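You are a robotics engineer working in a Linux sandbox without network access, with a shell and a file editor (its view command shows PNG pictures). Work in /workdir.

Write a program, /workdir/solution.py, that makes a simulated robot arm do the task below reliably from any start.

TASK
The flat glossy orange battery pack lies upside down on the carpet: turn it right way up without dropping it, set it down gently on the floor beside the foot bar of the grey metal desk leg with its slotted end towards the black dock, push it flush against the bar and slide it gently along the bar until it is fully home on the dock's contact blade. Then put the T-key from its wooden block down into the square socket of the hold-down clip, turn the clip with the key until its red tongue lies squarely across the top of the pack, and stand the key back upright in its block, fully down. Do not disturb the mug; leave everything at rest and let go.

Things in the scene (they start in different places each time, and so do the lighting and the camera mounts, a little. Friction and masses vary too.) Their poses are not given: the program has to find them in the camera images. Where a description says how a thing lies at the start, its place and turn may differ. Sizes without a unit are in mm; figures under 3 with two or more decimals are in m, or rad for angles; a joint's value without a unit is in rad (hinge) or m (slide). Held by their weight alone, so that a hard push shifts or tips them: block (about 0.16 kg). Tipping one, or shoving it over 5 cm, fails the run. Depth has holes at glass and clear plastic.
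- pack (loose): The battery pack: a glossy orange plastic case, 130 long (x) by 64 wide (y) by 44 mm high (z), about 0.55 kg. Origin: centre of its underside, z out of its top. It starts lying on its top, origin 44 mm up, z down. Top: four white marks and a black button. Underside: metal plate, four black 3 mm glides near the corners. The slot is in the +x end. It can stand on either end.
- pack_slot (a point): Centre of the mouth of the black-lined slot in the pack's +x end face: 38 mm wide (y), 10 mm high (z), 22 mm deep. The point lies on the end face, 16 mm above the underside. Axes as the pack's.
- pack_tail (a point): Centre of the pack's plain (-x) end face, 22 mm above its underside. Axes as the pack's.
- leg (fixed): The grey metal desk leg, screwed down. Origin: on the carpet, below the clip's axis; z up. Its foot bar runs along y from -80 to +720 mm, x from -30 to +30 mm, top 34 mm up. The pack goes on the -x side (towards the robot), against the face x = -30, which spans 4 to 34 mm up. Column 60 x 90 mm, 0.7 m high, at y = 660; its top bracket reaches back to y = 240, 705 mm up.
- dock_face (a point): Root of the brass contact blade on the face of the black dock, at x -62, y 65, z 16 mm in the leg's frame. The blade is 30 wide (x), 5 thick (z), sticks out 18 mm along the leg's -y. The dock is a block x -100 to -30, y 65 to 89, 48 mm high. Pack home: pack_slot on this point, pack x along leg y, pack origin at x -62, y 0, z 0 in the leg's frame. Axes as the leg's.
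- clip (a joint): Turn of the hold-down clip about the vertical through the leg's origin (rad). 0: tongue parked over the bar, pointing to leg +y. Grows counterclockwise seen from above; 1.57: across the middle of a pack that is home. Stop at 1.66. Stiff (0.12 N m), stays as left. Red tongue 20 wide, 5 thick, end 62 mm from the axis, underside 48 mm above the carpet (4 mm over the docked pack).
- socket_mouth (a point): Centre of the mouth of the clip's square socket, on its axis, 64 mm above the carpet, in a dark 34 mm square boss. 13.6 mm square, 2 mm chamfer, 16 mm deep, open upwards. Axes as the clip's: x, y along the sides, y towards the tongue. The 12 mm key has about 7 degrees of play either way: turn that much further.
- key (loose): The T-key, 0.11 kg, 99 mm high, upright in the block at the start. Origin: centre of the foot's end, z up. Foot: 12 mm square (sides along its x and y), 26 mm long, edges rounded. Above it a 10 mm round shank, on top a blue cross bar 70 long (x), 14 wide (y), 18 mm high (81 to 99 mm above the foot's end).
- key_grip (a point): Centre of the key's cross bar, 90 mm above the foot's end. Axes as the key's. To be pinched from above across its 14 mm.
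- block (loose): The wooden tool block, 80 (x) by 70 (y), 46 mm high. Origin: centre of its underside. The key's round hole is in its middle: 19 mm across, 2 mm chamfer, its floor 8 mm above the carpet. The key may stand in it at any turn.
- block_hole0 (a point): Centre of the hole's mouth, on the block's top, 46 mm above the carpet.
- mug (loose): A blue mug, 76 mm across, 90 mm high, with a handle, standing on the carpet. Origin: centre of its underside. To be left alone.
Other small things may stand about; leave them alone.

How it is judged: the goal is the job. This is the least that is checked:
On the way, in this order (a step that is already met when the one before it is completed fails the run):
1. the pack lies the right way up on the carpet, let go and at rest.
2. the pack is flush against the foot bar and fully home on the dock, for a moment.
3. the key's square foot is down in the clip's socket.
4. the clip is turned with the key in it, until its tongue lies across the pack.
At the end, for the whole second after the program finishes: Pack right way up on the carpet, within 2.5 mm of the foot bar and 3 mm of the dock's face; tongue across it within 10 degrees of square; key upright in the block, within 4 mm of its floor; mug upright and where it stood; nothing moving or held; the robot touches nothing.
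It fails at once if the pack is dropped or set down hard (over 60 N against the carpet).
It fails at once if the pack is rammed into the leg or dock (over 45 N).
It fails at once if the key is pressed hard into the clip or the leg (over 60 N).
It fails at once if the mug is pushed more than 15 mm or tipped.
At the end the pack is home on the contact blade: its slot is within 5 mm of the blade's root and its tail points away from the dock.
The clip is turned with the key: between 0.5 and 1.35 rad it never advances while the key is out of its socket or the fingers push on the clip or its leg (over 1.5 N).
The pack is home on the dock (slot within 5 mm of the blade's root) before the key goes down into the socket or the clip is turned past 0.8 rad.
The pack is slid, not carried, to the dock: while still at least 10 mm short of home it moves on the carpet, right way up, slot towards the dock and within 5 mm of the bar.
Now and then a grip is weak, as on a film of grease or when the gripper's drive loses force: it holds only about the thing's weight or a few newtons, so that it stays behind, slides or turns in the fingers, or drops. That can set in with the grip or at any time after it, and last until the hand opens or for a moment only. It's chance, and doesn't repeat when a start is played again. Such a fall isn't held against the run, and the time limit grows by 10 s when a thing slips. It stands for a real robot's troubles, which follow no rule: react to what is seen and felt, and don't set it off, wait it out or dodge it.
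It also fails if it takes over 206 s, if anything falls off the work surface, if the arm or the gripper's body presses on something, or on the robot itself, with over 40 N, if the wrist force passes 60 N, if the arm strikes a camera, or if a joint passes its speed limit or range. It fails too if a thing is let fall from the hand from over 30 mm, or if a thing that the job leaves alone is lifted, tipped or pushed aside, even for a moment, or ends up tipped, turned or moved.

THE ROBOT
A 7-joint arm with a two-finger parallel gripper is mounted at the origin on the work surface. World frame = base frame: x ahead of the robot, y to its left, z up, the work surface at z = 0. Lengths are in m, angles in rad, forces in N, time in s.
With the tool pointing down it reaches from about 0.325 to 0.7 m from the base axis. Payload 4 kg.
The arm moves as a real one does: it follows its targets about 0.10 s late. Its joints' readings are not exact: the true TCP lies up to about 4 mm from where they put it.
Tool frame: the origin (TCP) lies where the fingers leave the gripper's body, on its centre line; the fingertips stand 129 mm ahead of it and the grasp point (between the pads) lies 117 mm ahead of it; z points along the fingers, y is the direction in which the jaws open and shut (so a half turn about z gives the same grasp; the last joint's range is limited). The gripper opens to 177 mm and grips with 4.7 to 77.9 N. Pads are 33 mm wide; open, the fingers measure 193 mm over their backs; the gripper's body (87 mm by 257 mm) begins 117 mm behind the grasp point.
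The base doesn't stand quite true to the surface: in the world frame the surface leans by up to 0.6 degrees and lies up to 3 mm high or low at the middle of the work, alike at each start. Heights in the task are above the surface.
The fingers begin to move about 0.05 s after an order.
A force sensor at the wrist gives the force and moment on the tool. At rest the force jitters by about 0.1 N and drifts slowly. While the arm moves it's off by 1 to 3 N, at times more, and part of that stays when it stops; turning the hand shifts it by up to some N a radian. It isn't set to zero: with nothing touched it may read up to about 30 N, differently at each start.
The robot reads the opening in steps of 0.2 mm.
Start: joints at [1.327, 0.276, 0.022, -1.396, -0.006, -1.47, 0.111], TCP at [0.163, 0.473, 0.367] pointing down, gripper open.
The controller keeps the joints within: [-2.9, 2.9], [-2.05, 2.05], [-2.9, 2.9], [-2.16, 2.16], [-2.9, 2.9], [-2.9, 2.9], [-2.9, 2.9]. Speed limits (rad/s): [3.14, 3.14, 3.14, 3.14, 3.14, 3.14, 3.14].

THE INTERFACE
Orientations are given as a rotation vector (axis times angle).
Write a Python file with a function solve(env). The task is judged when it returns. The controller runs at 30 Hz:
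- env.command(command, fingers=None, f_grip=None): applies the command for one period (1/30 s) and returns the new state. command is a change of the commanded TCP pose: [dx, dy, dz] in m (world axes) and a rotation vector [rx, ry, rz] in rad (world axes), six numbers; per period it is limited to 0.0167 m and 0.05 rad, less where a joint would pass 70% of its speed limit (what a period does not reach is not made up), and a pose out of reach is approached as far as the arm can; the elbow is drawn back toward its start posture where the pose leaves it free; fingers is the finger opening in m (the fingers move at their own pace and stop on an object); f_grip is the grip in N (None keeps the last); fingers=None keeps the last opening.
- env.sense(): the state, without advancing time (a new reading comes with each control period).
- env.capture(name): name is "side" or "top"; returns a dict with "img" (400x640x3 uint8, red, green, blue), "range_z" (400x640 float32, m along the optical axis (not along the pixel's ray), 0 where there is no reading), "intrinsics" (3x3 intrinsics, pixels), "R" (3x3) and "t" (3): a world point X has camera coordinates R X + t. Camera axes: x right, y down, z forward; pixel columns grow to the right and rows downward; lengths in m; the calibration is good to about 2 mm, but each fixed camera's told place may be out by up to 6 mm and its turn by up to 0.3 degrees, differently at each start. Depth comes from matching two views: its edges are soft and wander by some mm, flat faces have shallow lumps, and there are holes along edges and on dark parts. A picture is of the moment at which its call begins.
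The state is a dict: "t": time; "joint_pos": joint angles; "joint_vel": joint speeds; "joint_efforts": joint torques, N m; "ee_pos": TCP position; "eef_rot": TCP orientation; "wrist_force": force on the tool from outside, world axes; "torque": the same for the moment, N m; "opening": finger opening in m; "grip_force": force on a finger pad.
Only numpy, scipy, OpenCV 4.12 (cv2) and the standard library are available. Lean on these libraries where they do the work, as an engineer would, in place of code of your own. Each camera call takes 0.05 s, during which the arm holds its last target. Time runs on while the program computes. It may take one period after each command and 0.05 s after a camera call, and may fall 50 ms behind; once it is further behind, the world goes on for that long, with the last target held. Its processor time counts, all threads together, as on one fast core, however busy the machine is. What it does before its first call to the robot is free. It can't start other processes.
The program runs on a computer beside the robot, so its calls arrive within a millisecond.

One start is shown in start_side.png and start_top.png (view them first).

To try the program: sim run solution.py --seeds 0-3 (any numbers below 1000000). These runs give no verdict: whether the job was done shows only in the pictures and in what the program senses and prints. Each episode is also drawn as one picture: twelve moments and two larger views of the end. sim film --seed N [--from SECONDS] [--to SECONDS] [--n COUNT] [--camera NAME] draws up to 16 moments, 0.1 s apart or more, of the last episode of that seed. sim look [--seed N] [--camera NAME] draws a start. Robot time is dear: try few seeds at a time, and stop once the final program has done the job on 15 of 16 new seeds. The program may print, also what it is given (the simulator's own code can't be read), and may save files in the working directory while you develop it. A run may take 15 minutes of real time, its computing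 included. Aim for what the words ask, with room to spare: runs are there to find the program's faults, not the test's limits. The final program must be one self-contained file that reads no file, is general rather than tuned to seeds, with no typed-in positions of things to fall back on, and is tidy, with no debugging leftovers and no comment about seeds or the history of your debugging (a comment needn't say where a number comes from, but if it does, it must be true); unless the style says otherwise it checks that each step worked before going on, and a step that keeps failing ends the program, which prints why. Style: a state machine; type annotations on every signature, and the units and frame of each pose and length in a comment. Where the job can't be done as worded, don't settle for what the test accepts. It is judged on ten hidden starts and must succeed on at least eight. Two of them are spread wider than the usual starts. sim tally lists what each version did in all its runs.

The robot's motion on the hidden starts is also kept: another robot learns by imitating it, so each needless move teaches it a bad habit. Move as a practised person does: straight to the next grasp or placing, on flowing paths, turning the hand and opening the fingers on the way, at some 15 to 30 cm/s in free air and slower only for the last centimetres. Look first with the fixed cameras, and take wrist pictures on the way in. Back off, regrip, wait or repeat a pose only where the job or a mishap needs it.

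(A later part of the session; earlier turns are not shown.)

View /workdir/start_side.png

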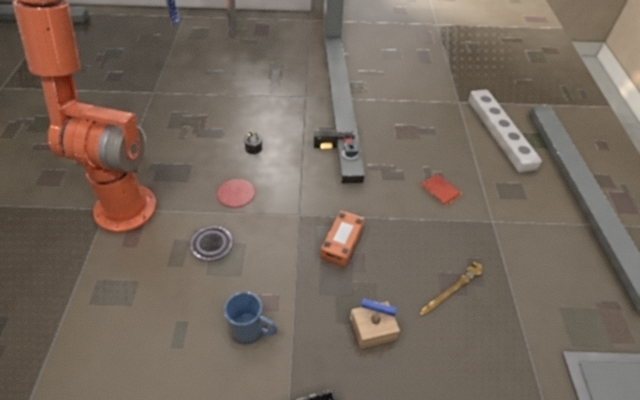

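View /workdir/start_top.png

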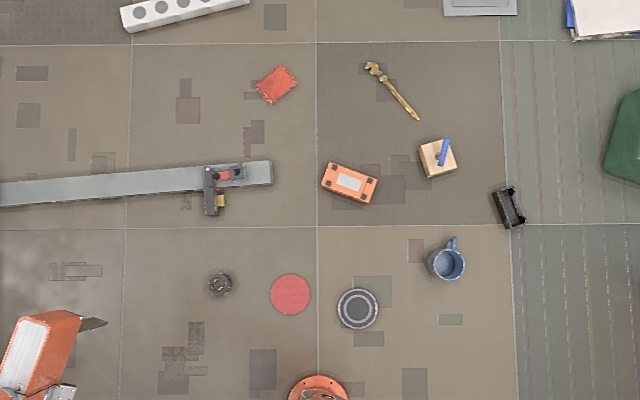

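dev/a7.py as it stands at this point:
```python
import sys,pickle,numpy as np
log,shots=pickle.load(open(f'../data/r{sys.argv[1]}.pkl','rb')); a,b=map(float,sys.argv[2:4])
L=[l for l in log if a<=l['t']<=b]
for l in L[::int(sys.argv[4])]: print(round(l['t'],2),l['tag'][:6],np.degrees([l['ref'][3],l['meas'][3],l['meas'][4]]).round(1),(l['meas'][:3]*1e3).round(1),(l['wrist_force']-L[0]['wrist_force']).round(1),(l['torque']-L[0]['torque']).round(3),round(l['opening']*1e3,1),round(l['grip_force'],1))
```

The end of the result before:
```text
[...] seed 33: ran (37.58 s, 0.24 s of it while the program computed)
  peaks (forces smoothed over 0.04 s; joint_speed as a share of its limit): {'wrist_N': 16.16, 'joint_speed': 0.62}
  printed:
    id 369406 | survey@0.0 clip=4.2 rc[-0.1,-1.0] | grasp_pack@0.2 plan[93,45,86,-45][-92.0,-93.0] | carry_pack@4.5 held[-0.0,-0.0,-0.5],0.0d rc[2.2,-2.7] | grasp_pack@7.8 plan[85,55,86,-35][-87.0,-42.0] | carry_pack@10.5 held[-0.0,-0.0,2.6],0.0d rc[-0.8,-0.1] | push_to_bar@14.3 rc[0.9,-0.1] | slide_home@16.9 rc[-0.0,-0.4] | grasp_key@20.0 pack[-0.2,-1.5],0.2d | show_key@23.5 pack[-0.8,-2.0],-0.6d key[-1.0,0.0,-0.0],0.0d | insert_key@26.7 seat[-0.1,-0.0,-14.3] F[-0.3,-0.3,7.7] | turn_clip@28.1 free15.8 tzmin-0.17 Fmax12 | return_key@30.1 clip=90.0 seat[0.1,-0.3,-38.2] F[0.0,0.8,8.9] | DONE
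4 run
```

```bash
cd /workdir/dev; python a7.py 234514 23.0 24.6 1; cd ..; sim film --seed 32 --from 22.8 --to 28 --n 8
```

```text
23.0 grasp_ [13.1 13.1  0.2] [ 613.2 -271.3   92.9] [0. 0. 0.] [0. 0. 0.] 42.1 0.0
23.03 grasp_ [13.1 13.1  0.1] [ 613.3 -271.3   93.5] [ 0.1  0.4 -0.5] [-0.003 -0.007 -0.004] 42.1 0.0
23.07 grasp_ [13.1 13.1  0.1] [ 613.4 -271.3   94. ] [-0.   0.1 -0.3] [0.001 0.005 0.002] 42.1 0.0
23.1 grasp_ [13.1 13.1  0. ] [ 613.6 -271.3   94.5] [ 0.4  0.4 -0.3] [ 0.011 -0.007 -0.004] 42.1 0.0
23.13 grasp_ [13.1 13.1  0. ] [ 613.7 -271.3   94.8] [ 0.   0.3 -0.3] [ 0.003  0.001 -0.011] 41.2 0.0
23.17 grasp_ [13.1 13.1 -0. ] [ 613.8 -271.2   95.1] [ 0.2  0.3 -0.3] [ 0.01   0.005 -0.006] 37.6 0.0
23.2 grasp_ [13.1 13.1 -0. ] [ 613.9 -271.1   95.3] [ 0.   0.1 -0.3] [ 0.027 -0.006 -0.01 ] 32.6 0.0
23.23 grasp_ [13.1 13.1 -0. ] [ 613.9 -271.    95.4] [-0.   0.1 -0.3] [ 0.018 -0.004 -0.019] 26.6 0.0
23.27 grasp_ [13.1 13.1 -0. ] [ 613.9 -271.    95.5] [ 0.   0.2 -0.4] [-0.113 -0.057 -0.019] 20.2 0.7
23.3 grasp_ [13.1 13.1 -0. ] [ 613.9 -271.    95.5] [-0.6  1.6 -1.4] [-0.318 -0.027 -0.   ] 13.9 20.4
23.33 grasp_ [13.1 13.2 -0. ] [ 613.9 -271.2   95.6] [ 0.3 -0.  -0.8] [-0.051 -0.016 -0.008] 13.7 50.0
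23.37 grasp_ [13.1 13.1 -0.1] [ 613.9 -271.2   95.7] [ 0.5 -0.1 -0.2] [-0.036 -0.033  0.004] 13.7 50.0
23.4 show_k [13.1 13.1 -0.1] [ 613.9 -271.2   95.6] [ 0.4  0.  -0.5] [-0.044 -0.048 -0.004] 13.7 50.0
23.43 show_k [13.1 13.1 -0.1] [ 613.9 -271.2   95.7] [ 0.4 -0.1 -0.7] [-0.048 -0.049 -0.004] 13.7 50.0
23.47 show_k [13.1 13.1 -0.1] [ 613.9 -271.2   95.7] [ 0.4 -0.3 -0.8] [-0.057 -0.05  -0.01 ] 13.7 50.0
23.5 show_k [13.1 13.1 -0.1] [ 613.9 -271.2   95.7] [ 0.3  0.2 -1. ] [ 0.001  0.006 -0.005] 13.9 28.1
23.53 show_k [13.1 13.1 -0.1] [ 613.9 -271.3   95.7] [ 0.   0.1 -1.6] [-0.003  0.034 -0.005] 13.9 8.9
23.57 show_k [13.1 13.1 -0.1] [ 613.8 -271.2   95.7] [ 0.1  0.2 -1.3] [ 0.041  0.022 -0.012] 13.9 4.9
23.6 show_k [13.1 13.1 -0.1] [ 614.1 -271.2   96. ] [ 0.2  0.5 -1.5] [ 0.051 -0.016 -0.003] 13.9 4.3
23.63 show_k [13.1 13.1 -0.1] [ 614.3 -271.2   96.5] [ 0.8 -0.1 -1.2] [-0.104 -0.092 -0.013] 13.9 4.1
23.67 show_k [13.1 13.1 -0.1] [ 614.1 -271.1   97.2] [-0.2 -0.9 -1.7] [-0.204 -0.048 -0.008] 13.9 4.1
23.7 show_k [13.1 13.1  0. ] [ 613.3 -271.    98. ] [ 0.2 -0.6 -1.4] [-0.169 -0.044 -0.006] 13.9 4.1
23.73 show_k [13.1 13.1  0.1] [ 612.6 -271.    99.5] [-0.3 -0.3 -1.9] [-0.129 -0.027 -0.003] 13.9 4.1
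23.77 show_k [13.1 13.1  0.1] [ 612.3 -271.   101.8] [ 0.   0.1 -2. ] [-0.058 -0.02  -0.009] 13.9 4.1
23.8 show_k [13.1 13.1  0.1] [ 612.3 -271.3  104.8] [-0.2 -0.2 -0.9] [ 0.007 -0.003 -0.008] 13.9 4.1
23.83 show_k [13.1 13.   0.1] [ 612.4 -271.4  108.2] [-0.4  0.5 -0.5] [ 0.018  0.005 -0.007] 13.9 4.1
23.87 show_k [13.1 13.   0.1] [ 612.5 -271.5  111.9] [ 0.2  0.6 -0.7] [ 0.001  0.002 -0.006] 12.8 0.0
23.9 show_k [13.1 13.   0. ] [ 612.7 -271.6  116. ] [ 0.4 -0.2 -0.8] [-0.011 -0.001 -0.013] 6.3 0.0
23.93 find_k [13.1 13.  -0. ] [ 613.  -271.7  120.1] [0.3 0.  0.1] [ 0.026  0.018 -0.014] 3.1 0.0
23.97 find_k [13.1 13.  -0. ] [ 613.2 -271.7  124.3] [ 1.4 -0.4  0.4] [ 0.017  0.009 -0.006] 1.6 0.0
24.0 find_k [13.1 13.1 -0.1] [ 613.7 -271.8  128.1] [0.6 0.1 1.4] [-0.008 -0.026 -0.009] 0.7 0.0
24.03 find_k [13.1 13.1 -0.2] [ 614.2 -271.8  130.7] [0.5 0.2 0.7] [-0.011 -0.004 -0.006] 0.5 0.0
24.07 find_k [13.1 13.1 -0.2] [ 614.3 -271.7  131.9] [ 0.1  0.  -0.1] [ 0.007  0.004 -0.002] 0.5 0.0
24.1 find_k [13.1 13.1 -0.1] [ 614.2 -271.3  132.1] [-0.1  0.  -0.5] [ 0.023  0.026 -0.007] 0.5 0.0
24.13 find_k [13.1 13.1 -0.1] [ 614. -271.  132.] [ 0.2  0.  -0.8] [ 0.022  0.017 -0.014] 0.5 0.0
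24.17 find_k [13.1 13.1 -0.1] [ 614.2 -270.7  131.9] [ 0.6 -0.1 -0.5] [ 0.006  0.006 -0.008] 0.5 0.0
24.2 find_k [13.1 13.2 -0.1] [ 614.3 -270.5  131.9] [ 0.6  0.3 -0.1] [ 0.034 -0.013 -0.007] 0.5 0.0
24.23 find_k [13.1 13.2 -0.1] [ 614.6 -270.3  131.9] [ 0.4  0.3 -0.4] [ 0.031 -0.005 -0.002] 0.5 0.0
24.27 find_k [13.1 13.2 -0.1] [ 614.7 -270.3  132. ] [ 0.5  0.3 -0.5] [ 0.016 -0.012 -0.022] 0.5 0.0
24.3 find_k [13.1 13.2 -0.1] [ 614.8 -270.5  132.1] [ 0.   0.1 -0.4] [ 0.015  0.013 -0.006] 0.5 0.0
24.33 find_k [13.2 13.2 -0.1] [ 614.8 -270.7  132.2] [ 0.3  0.3 -0.5] [ 0.013 -0.002 -0.   ] 0.5 0.0
24.37 find_k [13.2 13.2 -0.1] [ 614.9 -270.9  132.4] [ 0.1  0.2 -0.6] [ 0.009  0.004 -0.007] 0.5 0.0
24.4 find_k [13.2 13.1 -0.2] [ 615.  -271.1  132.5] [ 0.1  0.5 -0.5] [ 0.006  0.012 -0.018] 0.5 0.0
24.43 find_k [13.2 13.1 -0.2] [ 615.1 -271.2  132.7] [ 0.6  0.6 -0.5] [ 0.013  0.003 -0.014] 0.5 0.0
24.47 find_k [13.2 13.1 -0.2] [ 615.2 -271.3  132.8] [ 0.5  0.3 -0.7] [-0.012 -0.019 -0.002] 0.5 0.0
24.5 find_k [13.2 13.1 -0.2] [ 615.2 -271.3  132.9] [ 0.3  0.1 -0.7] [-0.003 -0.005 -0.005] 0.5 0.0
24.53 find_k [13.2 13.1 -0.2] [ 615.  -271.3  133.2] [ 0.7 -0.2 -1. ] [ 0.    -0.012 -0.012] 0.5 0.0
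24.57 find_k [13.2 13.1 -0.1] [ 614.5 -271.2  133.4] [ 0.4 -0.6 -0.6] [ 0.002 -0.013 -0.014] 0.5 0.0
24.6 find_k [13.2 13.1 -0. ] [ 613.8 -270.9  133.8] [-0.3  0.4 -0.7] [ 0.019  0.017 -0.001] 0.5 0.0
picture: /workdir/pics/part_2_32.png
```

```bash
cd /workdir; sim run dev/run.py --seeds 34-39
```

```text
seed 34: ran (37.47 s, 0.27 s of it while the program computed)
  peaks (forces smoothed over 0.04 s; joint_speed as a share of its limit): {'wrist_N': 16.27, 'joint_speed': 0.61}
  printed:
    id 534681 | survey@0.0 clip=-0.3 rc[1.5,1.4] | grasp_pack@0.2 plan[105,45,92,-45][-92.0,-93.0] | carry_pack@4.1 held[-0.0,1.1,1.2],0.0d rc[0.1,-0.5] | grasp_pack@7.5 plan[91,55,92,-35][-87.0,-42.0] | carry_pack@10.2 held[-0.0,0.1,2.6],0.0d rc[1.1,0.5] | push_to_bar@14.0 rc[1.5,0.1] | slide_home@16.6 rc[0.0,-0.9] | grasp_key@19.7 pack[0.3,-1.8],-0.1d | show_key@23.4 pack[1.5,-1.6],-0.7d key[-2.5,-0.0,0.0],0.0d | insert_key@26.5 seat[1.2,-1.4,-14.3] F[2.2,-0.0,10.1] | turn_clip@27.9 free15.6 tzmin-0.55 Fmax14 | return_key@29.9 clip=90.8 seat[0.2,-0.0,-38.1] F[0.1,0.3,8.0] | DONE
seed 35: ran (38.1 s, 0.23 s of it while the program computed)
  peaks (forces smoothed over 0.04 s; joint_speed as a share of its limit): {'wrist_N': 17.08, 'joint_speed': 0.53}
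  printed:
    id 253099 | survey@0.0 clip=10.5 rc[-0.9,0.2] | grasp_pack@0.2 plan[78,35,97,-55][-92.0,-93.0] | carry_pack@4.7 held[-0.0,0.1,-3.0],0.0d rc[0.7,-4.6] | grasp_pack@8.0 plan[97,55,97,-35][-87.0,-42.0] | carry_pack@10.8 held[-0.0,0.1,2.8],0.0d rc[1.3,0.8] | push_to_bar@14.6 rc[0.7,0.1] | slide_home@17.2 rc[-0.0,0.3] | grasp_key@20.4 pack[-0.7,-0.6],0.1d | show_key@24.1 pack[-1.7,1.4],-0.2d key[-3.5,0.0,0.0],-0.0d | insert_key@27.3 seat[-0.4,-0.1,-14.2] F[-0.0,-0.4,7.3] | turn_clip@28.7 free13.6 tzmin-0.14 Fmax13 | return_key@30.6 clip=88.5 seat[0.1,-0.1,-38.2] F[0.5,0.9,8.1] | DONE
seed 36: ran (37.52 s, 0.28 s of it while the program computed)
  peaks (forces smoothed over 0.04 s; joint_speed as a share of its limit): {'wrist_N': 15.48, 'joint_speed': 0.62}
  printed:
    id 682978 | survey@0.0 clip=14.0 rc[0.3,0.9] | grasp_pack@0.2 plan[69,35,88,-55][-92.0,-93.0] | carry_pack@4.4 held[-0.0,-0.0,-0.5],0.0d rc[1.4,-2.1] | grasp_pack@7.8 plan[87,55,88,-35][-87.0,-42.0] | carry_pack@10.6 held[0.0,0.1,3.1],0.0d rc[0.9,0.9] | push_to_bar@14.4 rc[1.0,-0.0] | slide_home@17.0 rc[0.0,0.4] | grasp_key@20.2 pack[-0.5,-0.5],0.0d | show_key@23.6 pack[-1.7,1.4],-0.4d key[-4.0,0.0,0.0],0.0d | insert_key@26.7 seat[-0.1,0.1,-14.4] F[-1.1,0.5,11.8] | turn_clip@28.2 free13.6 tzmin-0.23 Fmax12 | return_key@30.0 clip=88.8 seat[0.2,-0.0,-38.2] F[0.2,1.4,12.6] | DONE
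seed 37: ran (37.89 s, 0.19 s of it while the program computed)
  peaks (forces smoothed over 0.04 s; joint_speed as a share of its limit): {'wrist_N': 16.92, 'joint_speed': 0.53}
  printed:
    id 128384 | survey@0.0 clip=6.0 rc[-1.7,-1.0] | grasp_pack@0.2 plan[57,35,93,-55][-92.0,-93.0] | carry_pack@4.9 held[-0.2,3.6,-3.0],0.0d rc[2.1,-1.9] | grasp_pack@8.3 plan[93,55,93,-35][-87.0,-42.0] | carry_pack@11.1 held[-0.0,0.0,2.9],0.0d rc[-0.9,1.7] | push_to_bar@14.8 rc[0.4,0.0] | slide_home@17.4 rc[0.1,-1.0] | grasp_key@20.5 pack[-1.5,-0.7],-0.2d | show_key@23.9 pack[-2.4,0.8],-0.1d key[-3.3,0.0,0.0],-0.0d | insert_key@27.1 seat[0.2,0.0,-14.3] F[-0.2,0.2,9.1] | turn_clip@28.5 free15.8 tzmin-0.10 Fmax12 | return_key@30.4 clip=89.2 seat[0.1,-0.1,-38.2] F[0.1,0.9,8.5] | DONE
seed 38: ran (38.1 s, 0.17 s of it while the program computed)
  peaks (forces smoothed over 0.04 s; joint_speed as a share of its limit): {'wrist_N': 18.32, 'joint_speed': 0.57}
  printed:
    id 288999 | survey@0.0 clip=7.0 rc[-0.3,-0.5] | grasp_pack@0.2 plan[80,35,92,-55][-92.0,-93.0] | carry_pack@4.4 held[-0.2,6.9,-6.0],0.0d rc[-2.5,-5.5] | grasp_pack@7.7 plan[92,55,92,-35][-87.0,-42.0] | carry_pack@10.5 held[-0.0,0.0,2.3],0.0d rc[0.0,0.6] | push_to_bar@14.3 rc[2.0,0.1] | slide_home@17.0 rc[-0.0,0.4] | grasp_key@20.1 pack[0.9,-0.4],-0.1d | show_key@24.0 pack[0.4,0.7],-0.4d key[-1.0,-0.0,-0.0],-0.0d | insert_key@27.2 seat[-0.2,0.1,-14.3] F[-0.7,0.6,7.2] | turn_clip@28.6 free0.0 tzmin-0.02 Fmax13 | return_key@30.5 clip=87.5 seat[0.2,-0.4,-38.3] F[0.3,1.3,14.3] | DONE
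seed 39: ran (36.72 s, 0.18 s of it while the program computed)
  peaks (forces smoothed over 0.04 s; joint_speed as a share of its limit): {'wrist_N': 14.98, 'joint_speed': 0.61}
  printed:
    id 460205 | survey@0.0 clip=11.5 rc[1.2,-1.5] | grasp_pack@0.2 plan[107,45,87,-45][-92.0,-93.0] | carry_pack@3.9 held[0.2,3.3,1.4],0.0d rc[-1.1,0.0] | grasp_pack@7.3 plan[87,55,87,-35][-87.0,-42.0] | carry_pack@9.9 held[-0.0,-0.0,2.6],0.0d rc[0.1,-0.2] | push_to_bar@13.8 rc[1.6,-0.1] | slide_home@16.4 rc[-0.0,-0.4] | grasp_key@19.5 pack[-0.2,-1.4],0.2d | show_key@22.9 pack[0.3,-2.2],-0.1d key[-4.7,-0.0,0.0],0.0d | insert_key@25.9 seat[-0.1,-0.0,-14.4] F[-0.3,0.4,11.0] | turn_clip@27.5 free15.8 tzmin-0.39 Fmax13 | return_key@29.3 clip=89.2 seat[0.2,-0.1,-38.1] F[0.3,0.4,8.2] | DONE
seed 34 drawn, picture: /workdir/pics/film_112_34.png
seed 35 drawn, picture: /workdir/pics/film_112_35.png
seed 36 drawn, picture: /workdir/pics/film_112_36.png
seed 37 drawn, picture: /workdir/pics/film_112_37.png
seed 38 drawn, picture: /workdir/pics/film_112_38.png
seed 39 drawn, picture: /workdir/pics/film_112_39.png
6 run
```

```bash
cd /workdir; sim run solution.py --seeds 40-45
```

View /workdir/pics/film_112_38.png

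```text
seed 40: ran (37.76 s, 0.16 s of it while the program computed)
  peaks (forces smoothed over 0.04 s; joint_speed as a share of its limit): {'wrist_N': 17.0, 'joint_speed': 0.63}
seed 41: ran (37.75 s, 0.15 s of it while the program computed)
  peaks (forces smoothed over 0.04 s; joint_speed as a share of its limit): {'wrist_N': 14.95, 'joint_speed': 0.5}
seed 42: ran (37.49 s, 0.16 s of it while the program computed)
  peaks (forces smoothed over 0.04 s; joint_speed as a share of its limit): {'wrist_N': 14.78, 'joint_speed': 0.53}
seed 43: ran (45.08 s, 0.22 s of it while the program computed)
  peaks (forces smoothed over 0.04 s; joint_speed as a share of its limit): {'wrist_N': 18.06, 'joint_speed': 0.52}
  printed:
    CARRY_PACK: the grip was lost
seed 44: ran (37.19 s, 0.12 s of it while the program computed)
  peaks (forces smoothed over 0.04 s; joint_speed as a share of its limit): {'wrist_N': 17.28, 'joint_speed': 0.56}
seed 45: ran (37.33 s, 0.13 s of it while the program computed)
  peaks (forces smoothed over 0.04 s; joint_speed as a share of its limit): {'wrist_N': 17.53, 'joint_speed': 0.53}
seed 40 drawn, picture: /workdir/pics/film_118_40.png
seed 41 drawn, picture: /workdir/pics/film_118_41.png
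seed 42 drawn, picture: /workdir/pics/film_118_42.png
seed 43 drawn, picture: /workdir/pics/film_118_43.png
seed 44 drawn, picture: /workdir/pics/film_118_44.png
seed 45 drawn, picture: /workdir/pics/film_118_45.png
6 run
```

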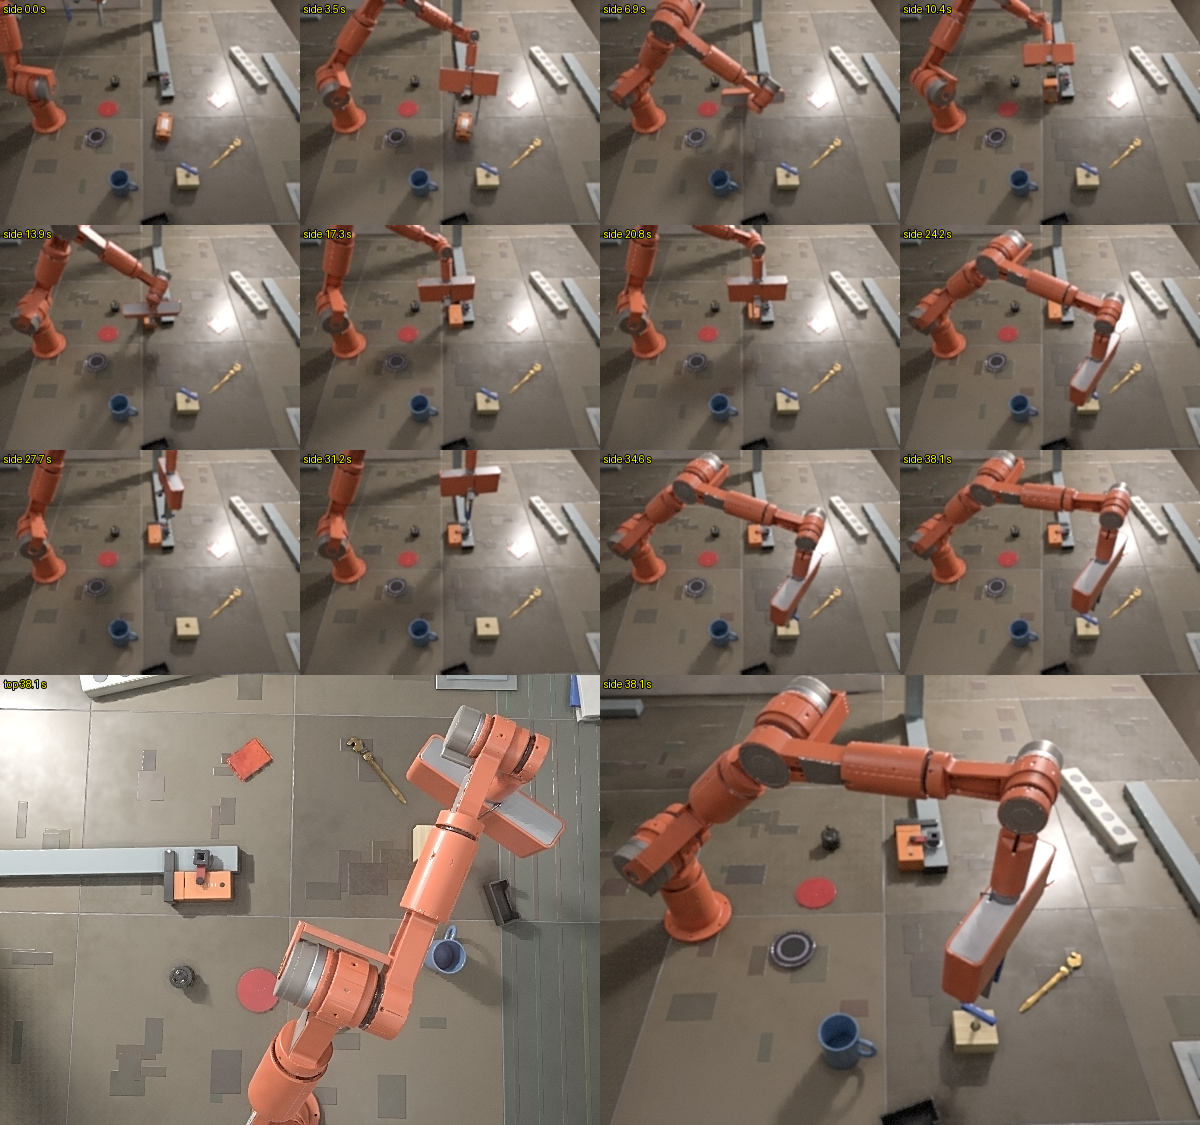

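```bash
cd /workdir; ls pics | grep -E "film_.*_(3[0-9]|4[0-5]).png"; python - <<'E'
import cv2,glob,numpy as np,os
T=[]
for s in range(30,46):
    f=max(glob.glob(f'/workdir/pics/film_*_{s}.png'),key=os.path.getmtime); im=cv2.imread(f)
    t=im[675+100:675+410,600+170:600+500].copy(); cv2.putText(t,str(s),(3,18),0,.6,(0,255,255),2); T.append(t)
cv2.imwrite('dev/z.png',np.vstack([np.hstack(T[i:i+4]) for i in range(0,16,4)]))
E
sim film --seed 43 --from 4 --to 19 --n 16; sim tally | tail -12
```

View /workdir/pics/film_118_43.png

View /workdir/dev/z.png

```text
film_106_30.png
film_106_31.png
film_106_32.png
film_106_33.png
film_112_34.png
film_112_35.png
film_112_36.png
film_112_37.png
film_112_38.png
film_112_39.png
film_118_40.png
film_118_41.png
film_118_42.png
film_118_43.png
film_118_44.png
film_118_45.png
picture: /workdir/pics/part_3_43.png
version 17, dev/tC.py: 1 runs, on seeds 18; peak wrist force 19 N, highest fall 0 mm, largest shift of a thing to be left alone 0 mm
version 18, dev/tA.py: 1 runs, on seeds 13; peak wrist force 16 N, highest fall 14 mm, largest shift of a thing to be left alone 0 mm
version 19, dev/tB.py: 1 runs, on seeds 20; peak wrist force 18 N, highest fall 69 mm, largest shift of a thing to be left alone 0 mm
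version 20, dev/tA.py: 1 runs, on seeds 19; peak wrist force 16 N, highest fall 0 mm, largest shift of a thing to be left alone 0 mm
version 21, dev/tD.py: 1 runs, on seeds 22; peak wrist force 16 N, highest fall 0 mm, largest shift of a thing to be left alone 0 mm
version 22, dev/tC.py: 1 runs, on seeds 21; peak wrist force 19 N, highest fall 0 mm, largest shift of a thing to be left alone 0 mm
version 23, dev/tB.py: 1 runs, on seeds 23; peak wrist force 18 N, highest fall 57 mm, largest shift of a thing to be left alone 0 mm
version 24, dev/tC.py: 1 runs, on seeds 24; peak wrist force 18 N, highest fall 68 mm, largest shift of a thing to be left alone 0 mm
version 25, dev/tA.py: 1 runs, on seeds 20; peak wrist force 18 N, highest fall 70 mm, largest shift of a thing to be left alone 0 mm
version 26, dev/tC.py: 1 runs, on seeds 24; peak wrist force 19 N, highest fall 54 mm, largest shift of a thing to be left alone 0 mm
version 27, dev/run.py: 10 runs, on seeds 30-39; peak wrist force 20 N, highest fall 0 mm, largest shift of a thing to be left alone 0 mm
version 28, solution.py as it stands: 6 runs, on seeds 40-45; peak wrist force 18 N, highest fall 0 mm, largest shift of a thing to be left alone 0 mm
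```

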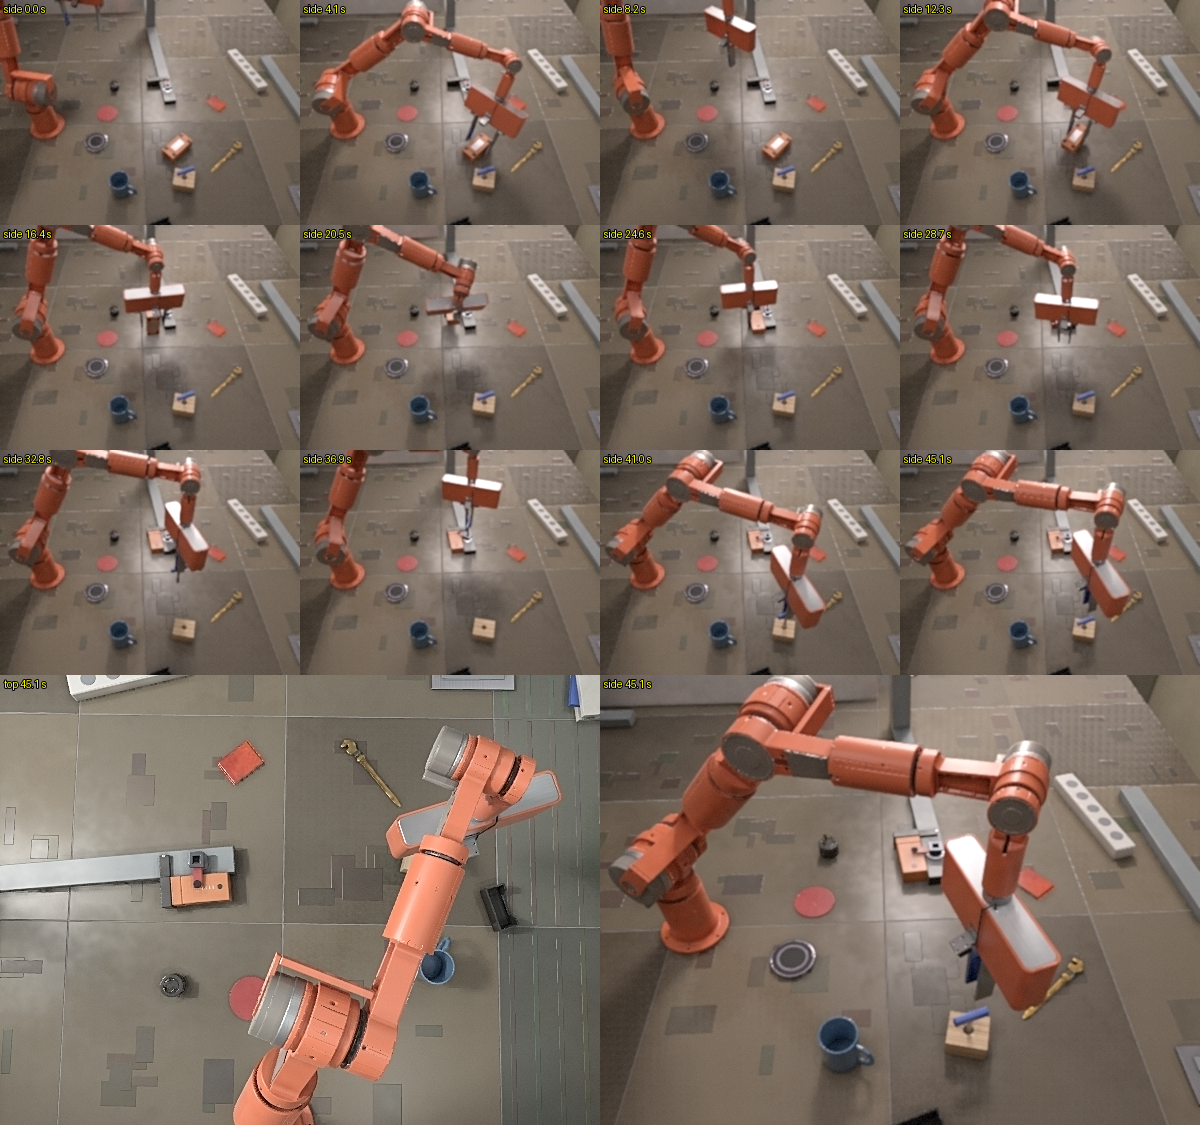

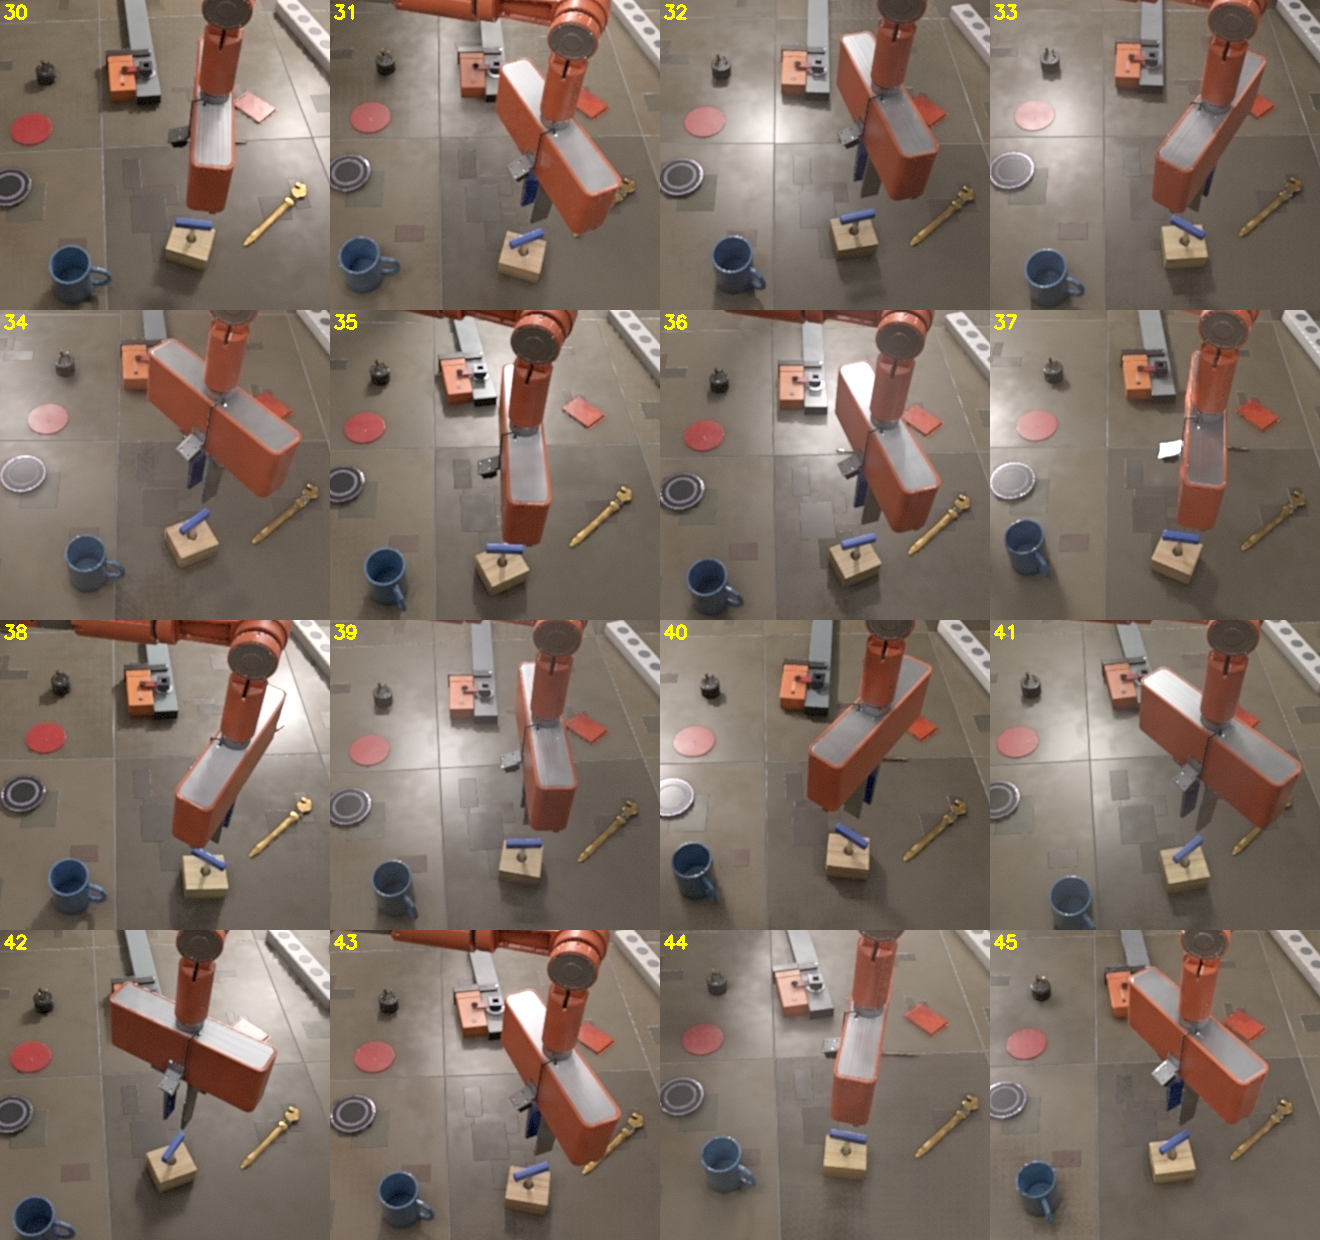

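```bash
cd /workdir; python - <<'E'
import cv2,glob,numpy as np,os
T=[]
for s in range(30,46):
    im=cv2.imread(glob.glob(f'/workdir/pics/film_*_{s}.png')[0])
    t=cv2.resize(im[675+140:675+270,120:290],None,fx=2,fy=2,interpolation=cv2.INTER_CUBIC); cv2.putText(t,str(s),(3,18),0,.6,(0,255,255),2); T.append(t)
cv2.imwrite('dev/z.png',np.vstack([np.hstack(T[i:i+4]) for i in range(0,16,4)]))
E
sim tally | head -18; head -c $(stat -c%s solution.py) dev/run.py | cmp - solution.py && echo same; python -m pyflakes solution.py; grep -niE "seed|debug|open\(" solution.py
```

View /workdir/dev/z.png

```text
versions 1-16: 92 runs
version 17, dev/tC.py: 1 runs, on seeds 18; peak wrist force 19 N, highest fall 0 mm, largest shift of a thing to be left alone 0 mm
version 18, dev/tA.py: 1 runs, on seeds 13; peak wrist force 16 N, highest fall 14 mm, largest shift of a thing to be left alone 0 mm
version 19, dev/tB.py: 1 runs, on seeds 20; peak wrist force 18 N, highest fall 69 mm, largest shift of a thing to be left alone 0 mm
version 20, dev/tA.py: 1 runs, on seeds 19; peak wrist force 16 N, highest fall 0 mm, largest shift of a thing to be left alone 0 mm
version 21, dev/tD.py: 1 runs, on seeds 22; peak wrist force 16 N, highest fall 0 mm, largest shift of a thing to be left alone 0 mm
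version 22, dev/tC.py: 1 runs, on seeds 21; peak wrist force 19 N, highest fall 0 mm, largest shift of a thing to be left alone 0 mm
version 23, dev/tB.py: 1 runs, on seeds 23; peak wrist force 18 N, highest fall 57 mm, largest shift of a thing to be left alone 0 mm
version 24, dev/tC.py: 1 runs, on seeds 24; peak wrist force 18 N, highest fall 68 mm, largest shift of a thing to be left alone 0 mm
version 25, dev/tA.py: 1 runs, on seeds 20; peak wrist force 18 N, highest fall 70 mm, largest shift of a thing to be left alone 0 mm
version 26, dev/tC.py: 1 runs, on seeds 24; peak wrist force 19 N, highest fall 54 mm, largest shift of a thing to be left alone 0 mm
version 27, dev/run.py: 10 runs, on seeds 30-39; peak wrist force 20 N, highest fall 0 mm, largest shift of a thing to be left alone 0 mm
version 28, solution.py as it stands: 6 runs, on seeds 40-45; peak wrist force 18 N, highest fall 0 mm, largest shift of a thing to be left alone 0 mm
same
```

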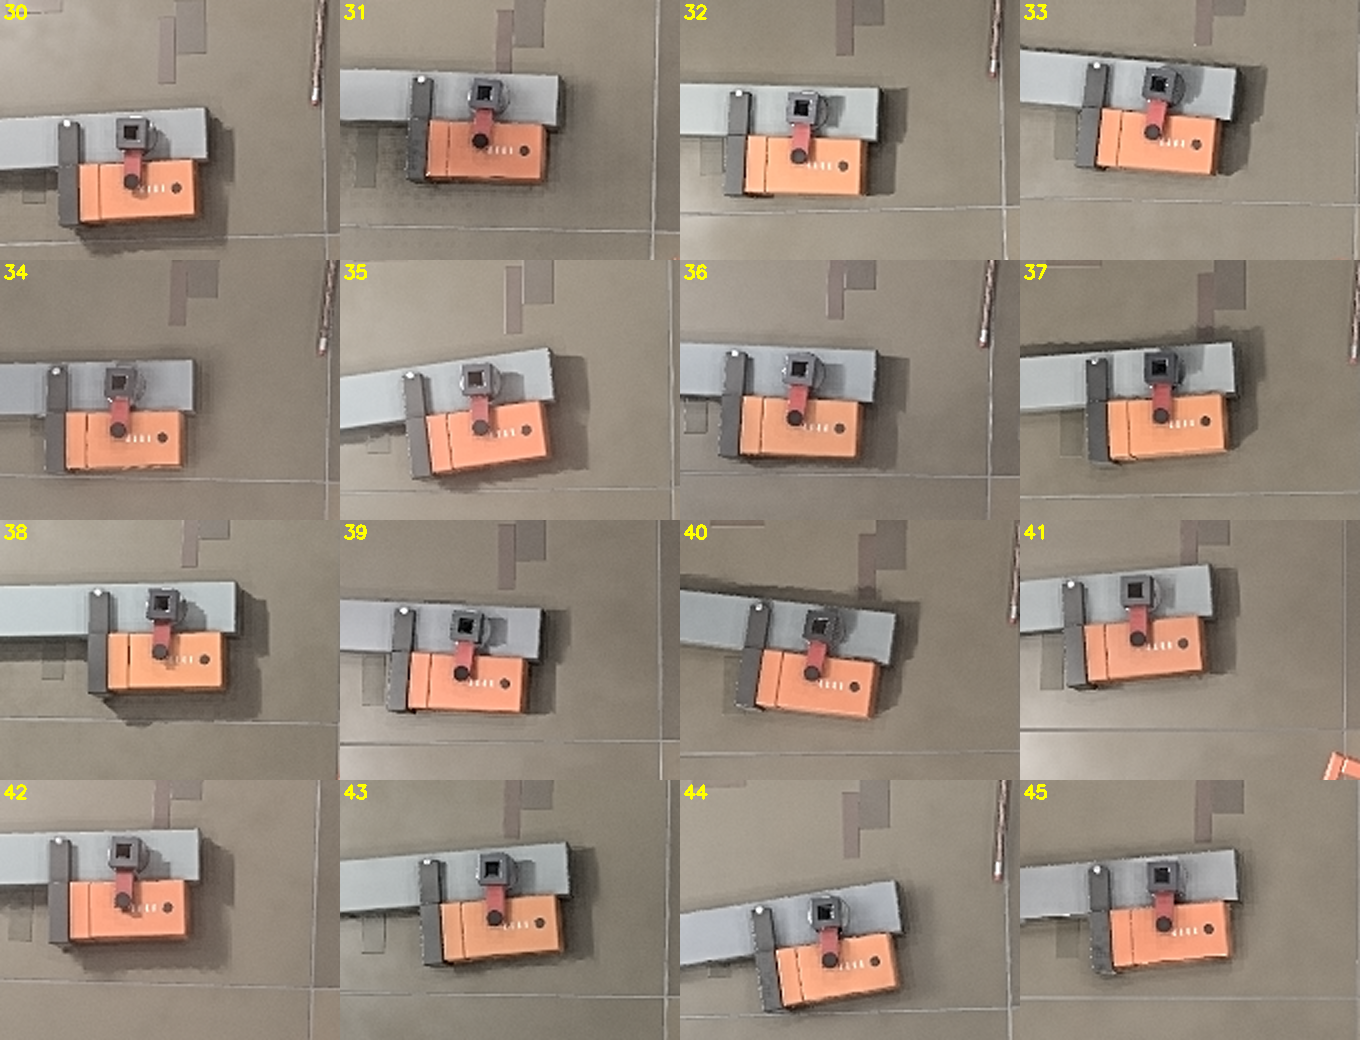

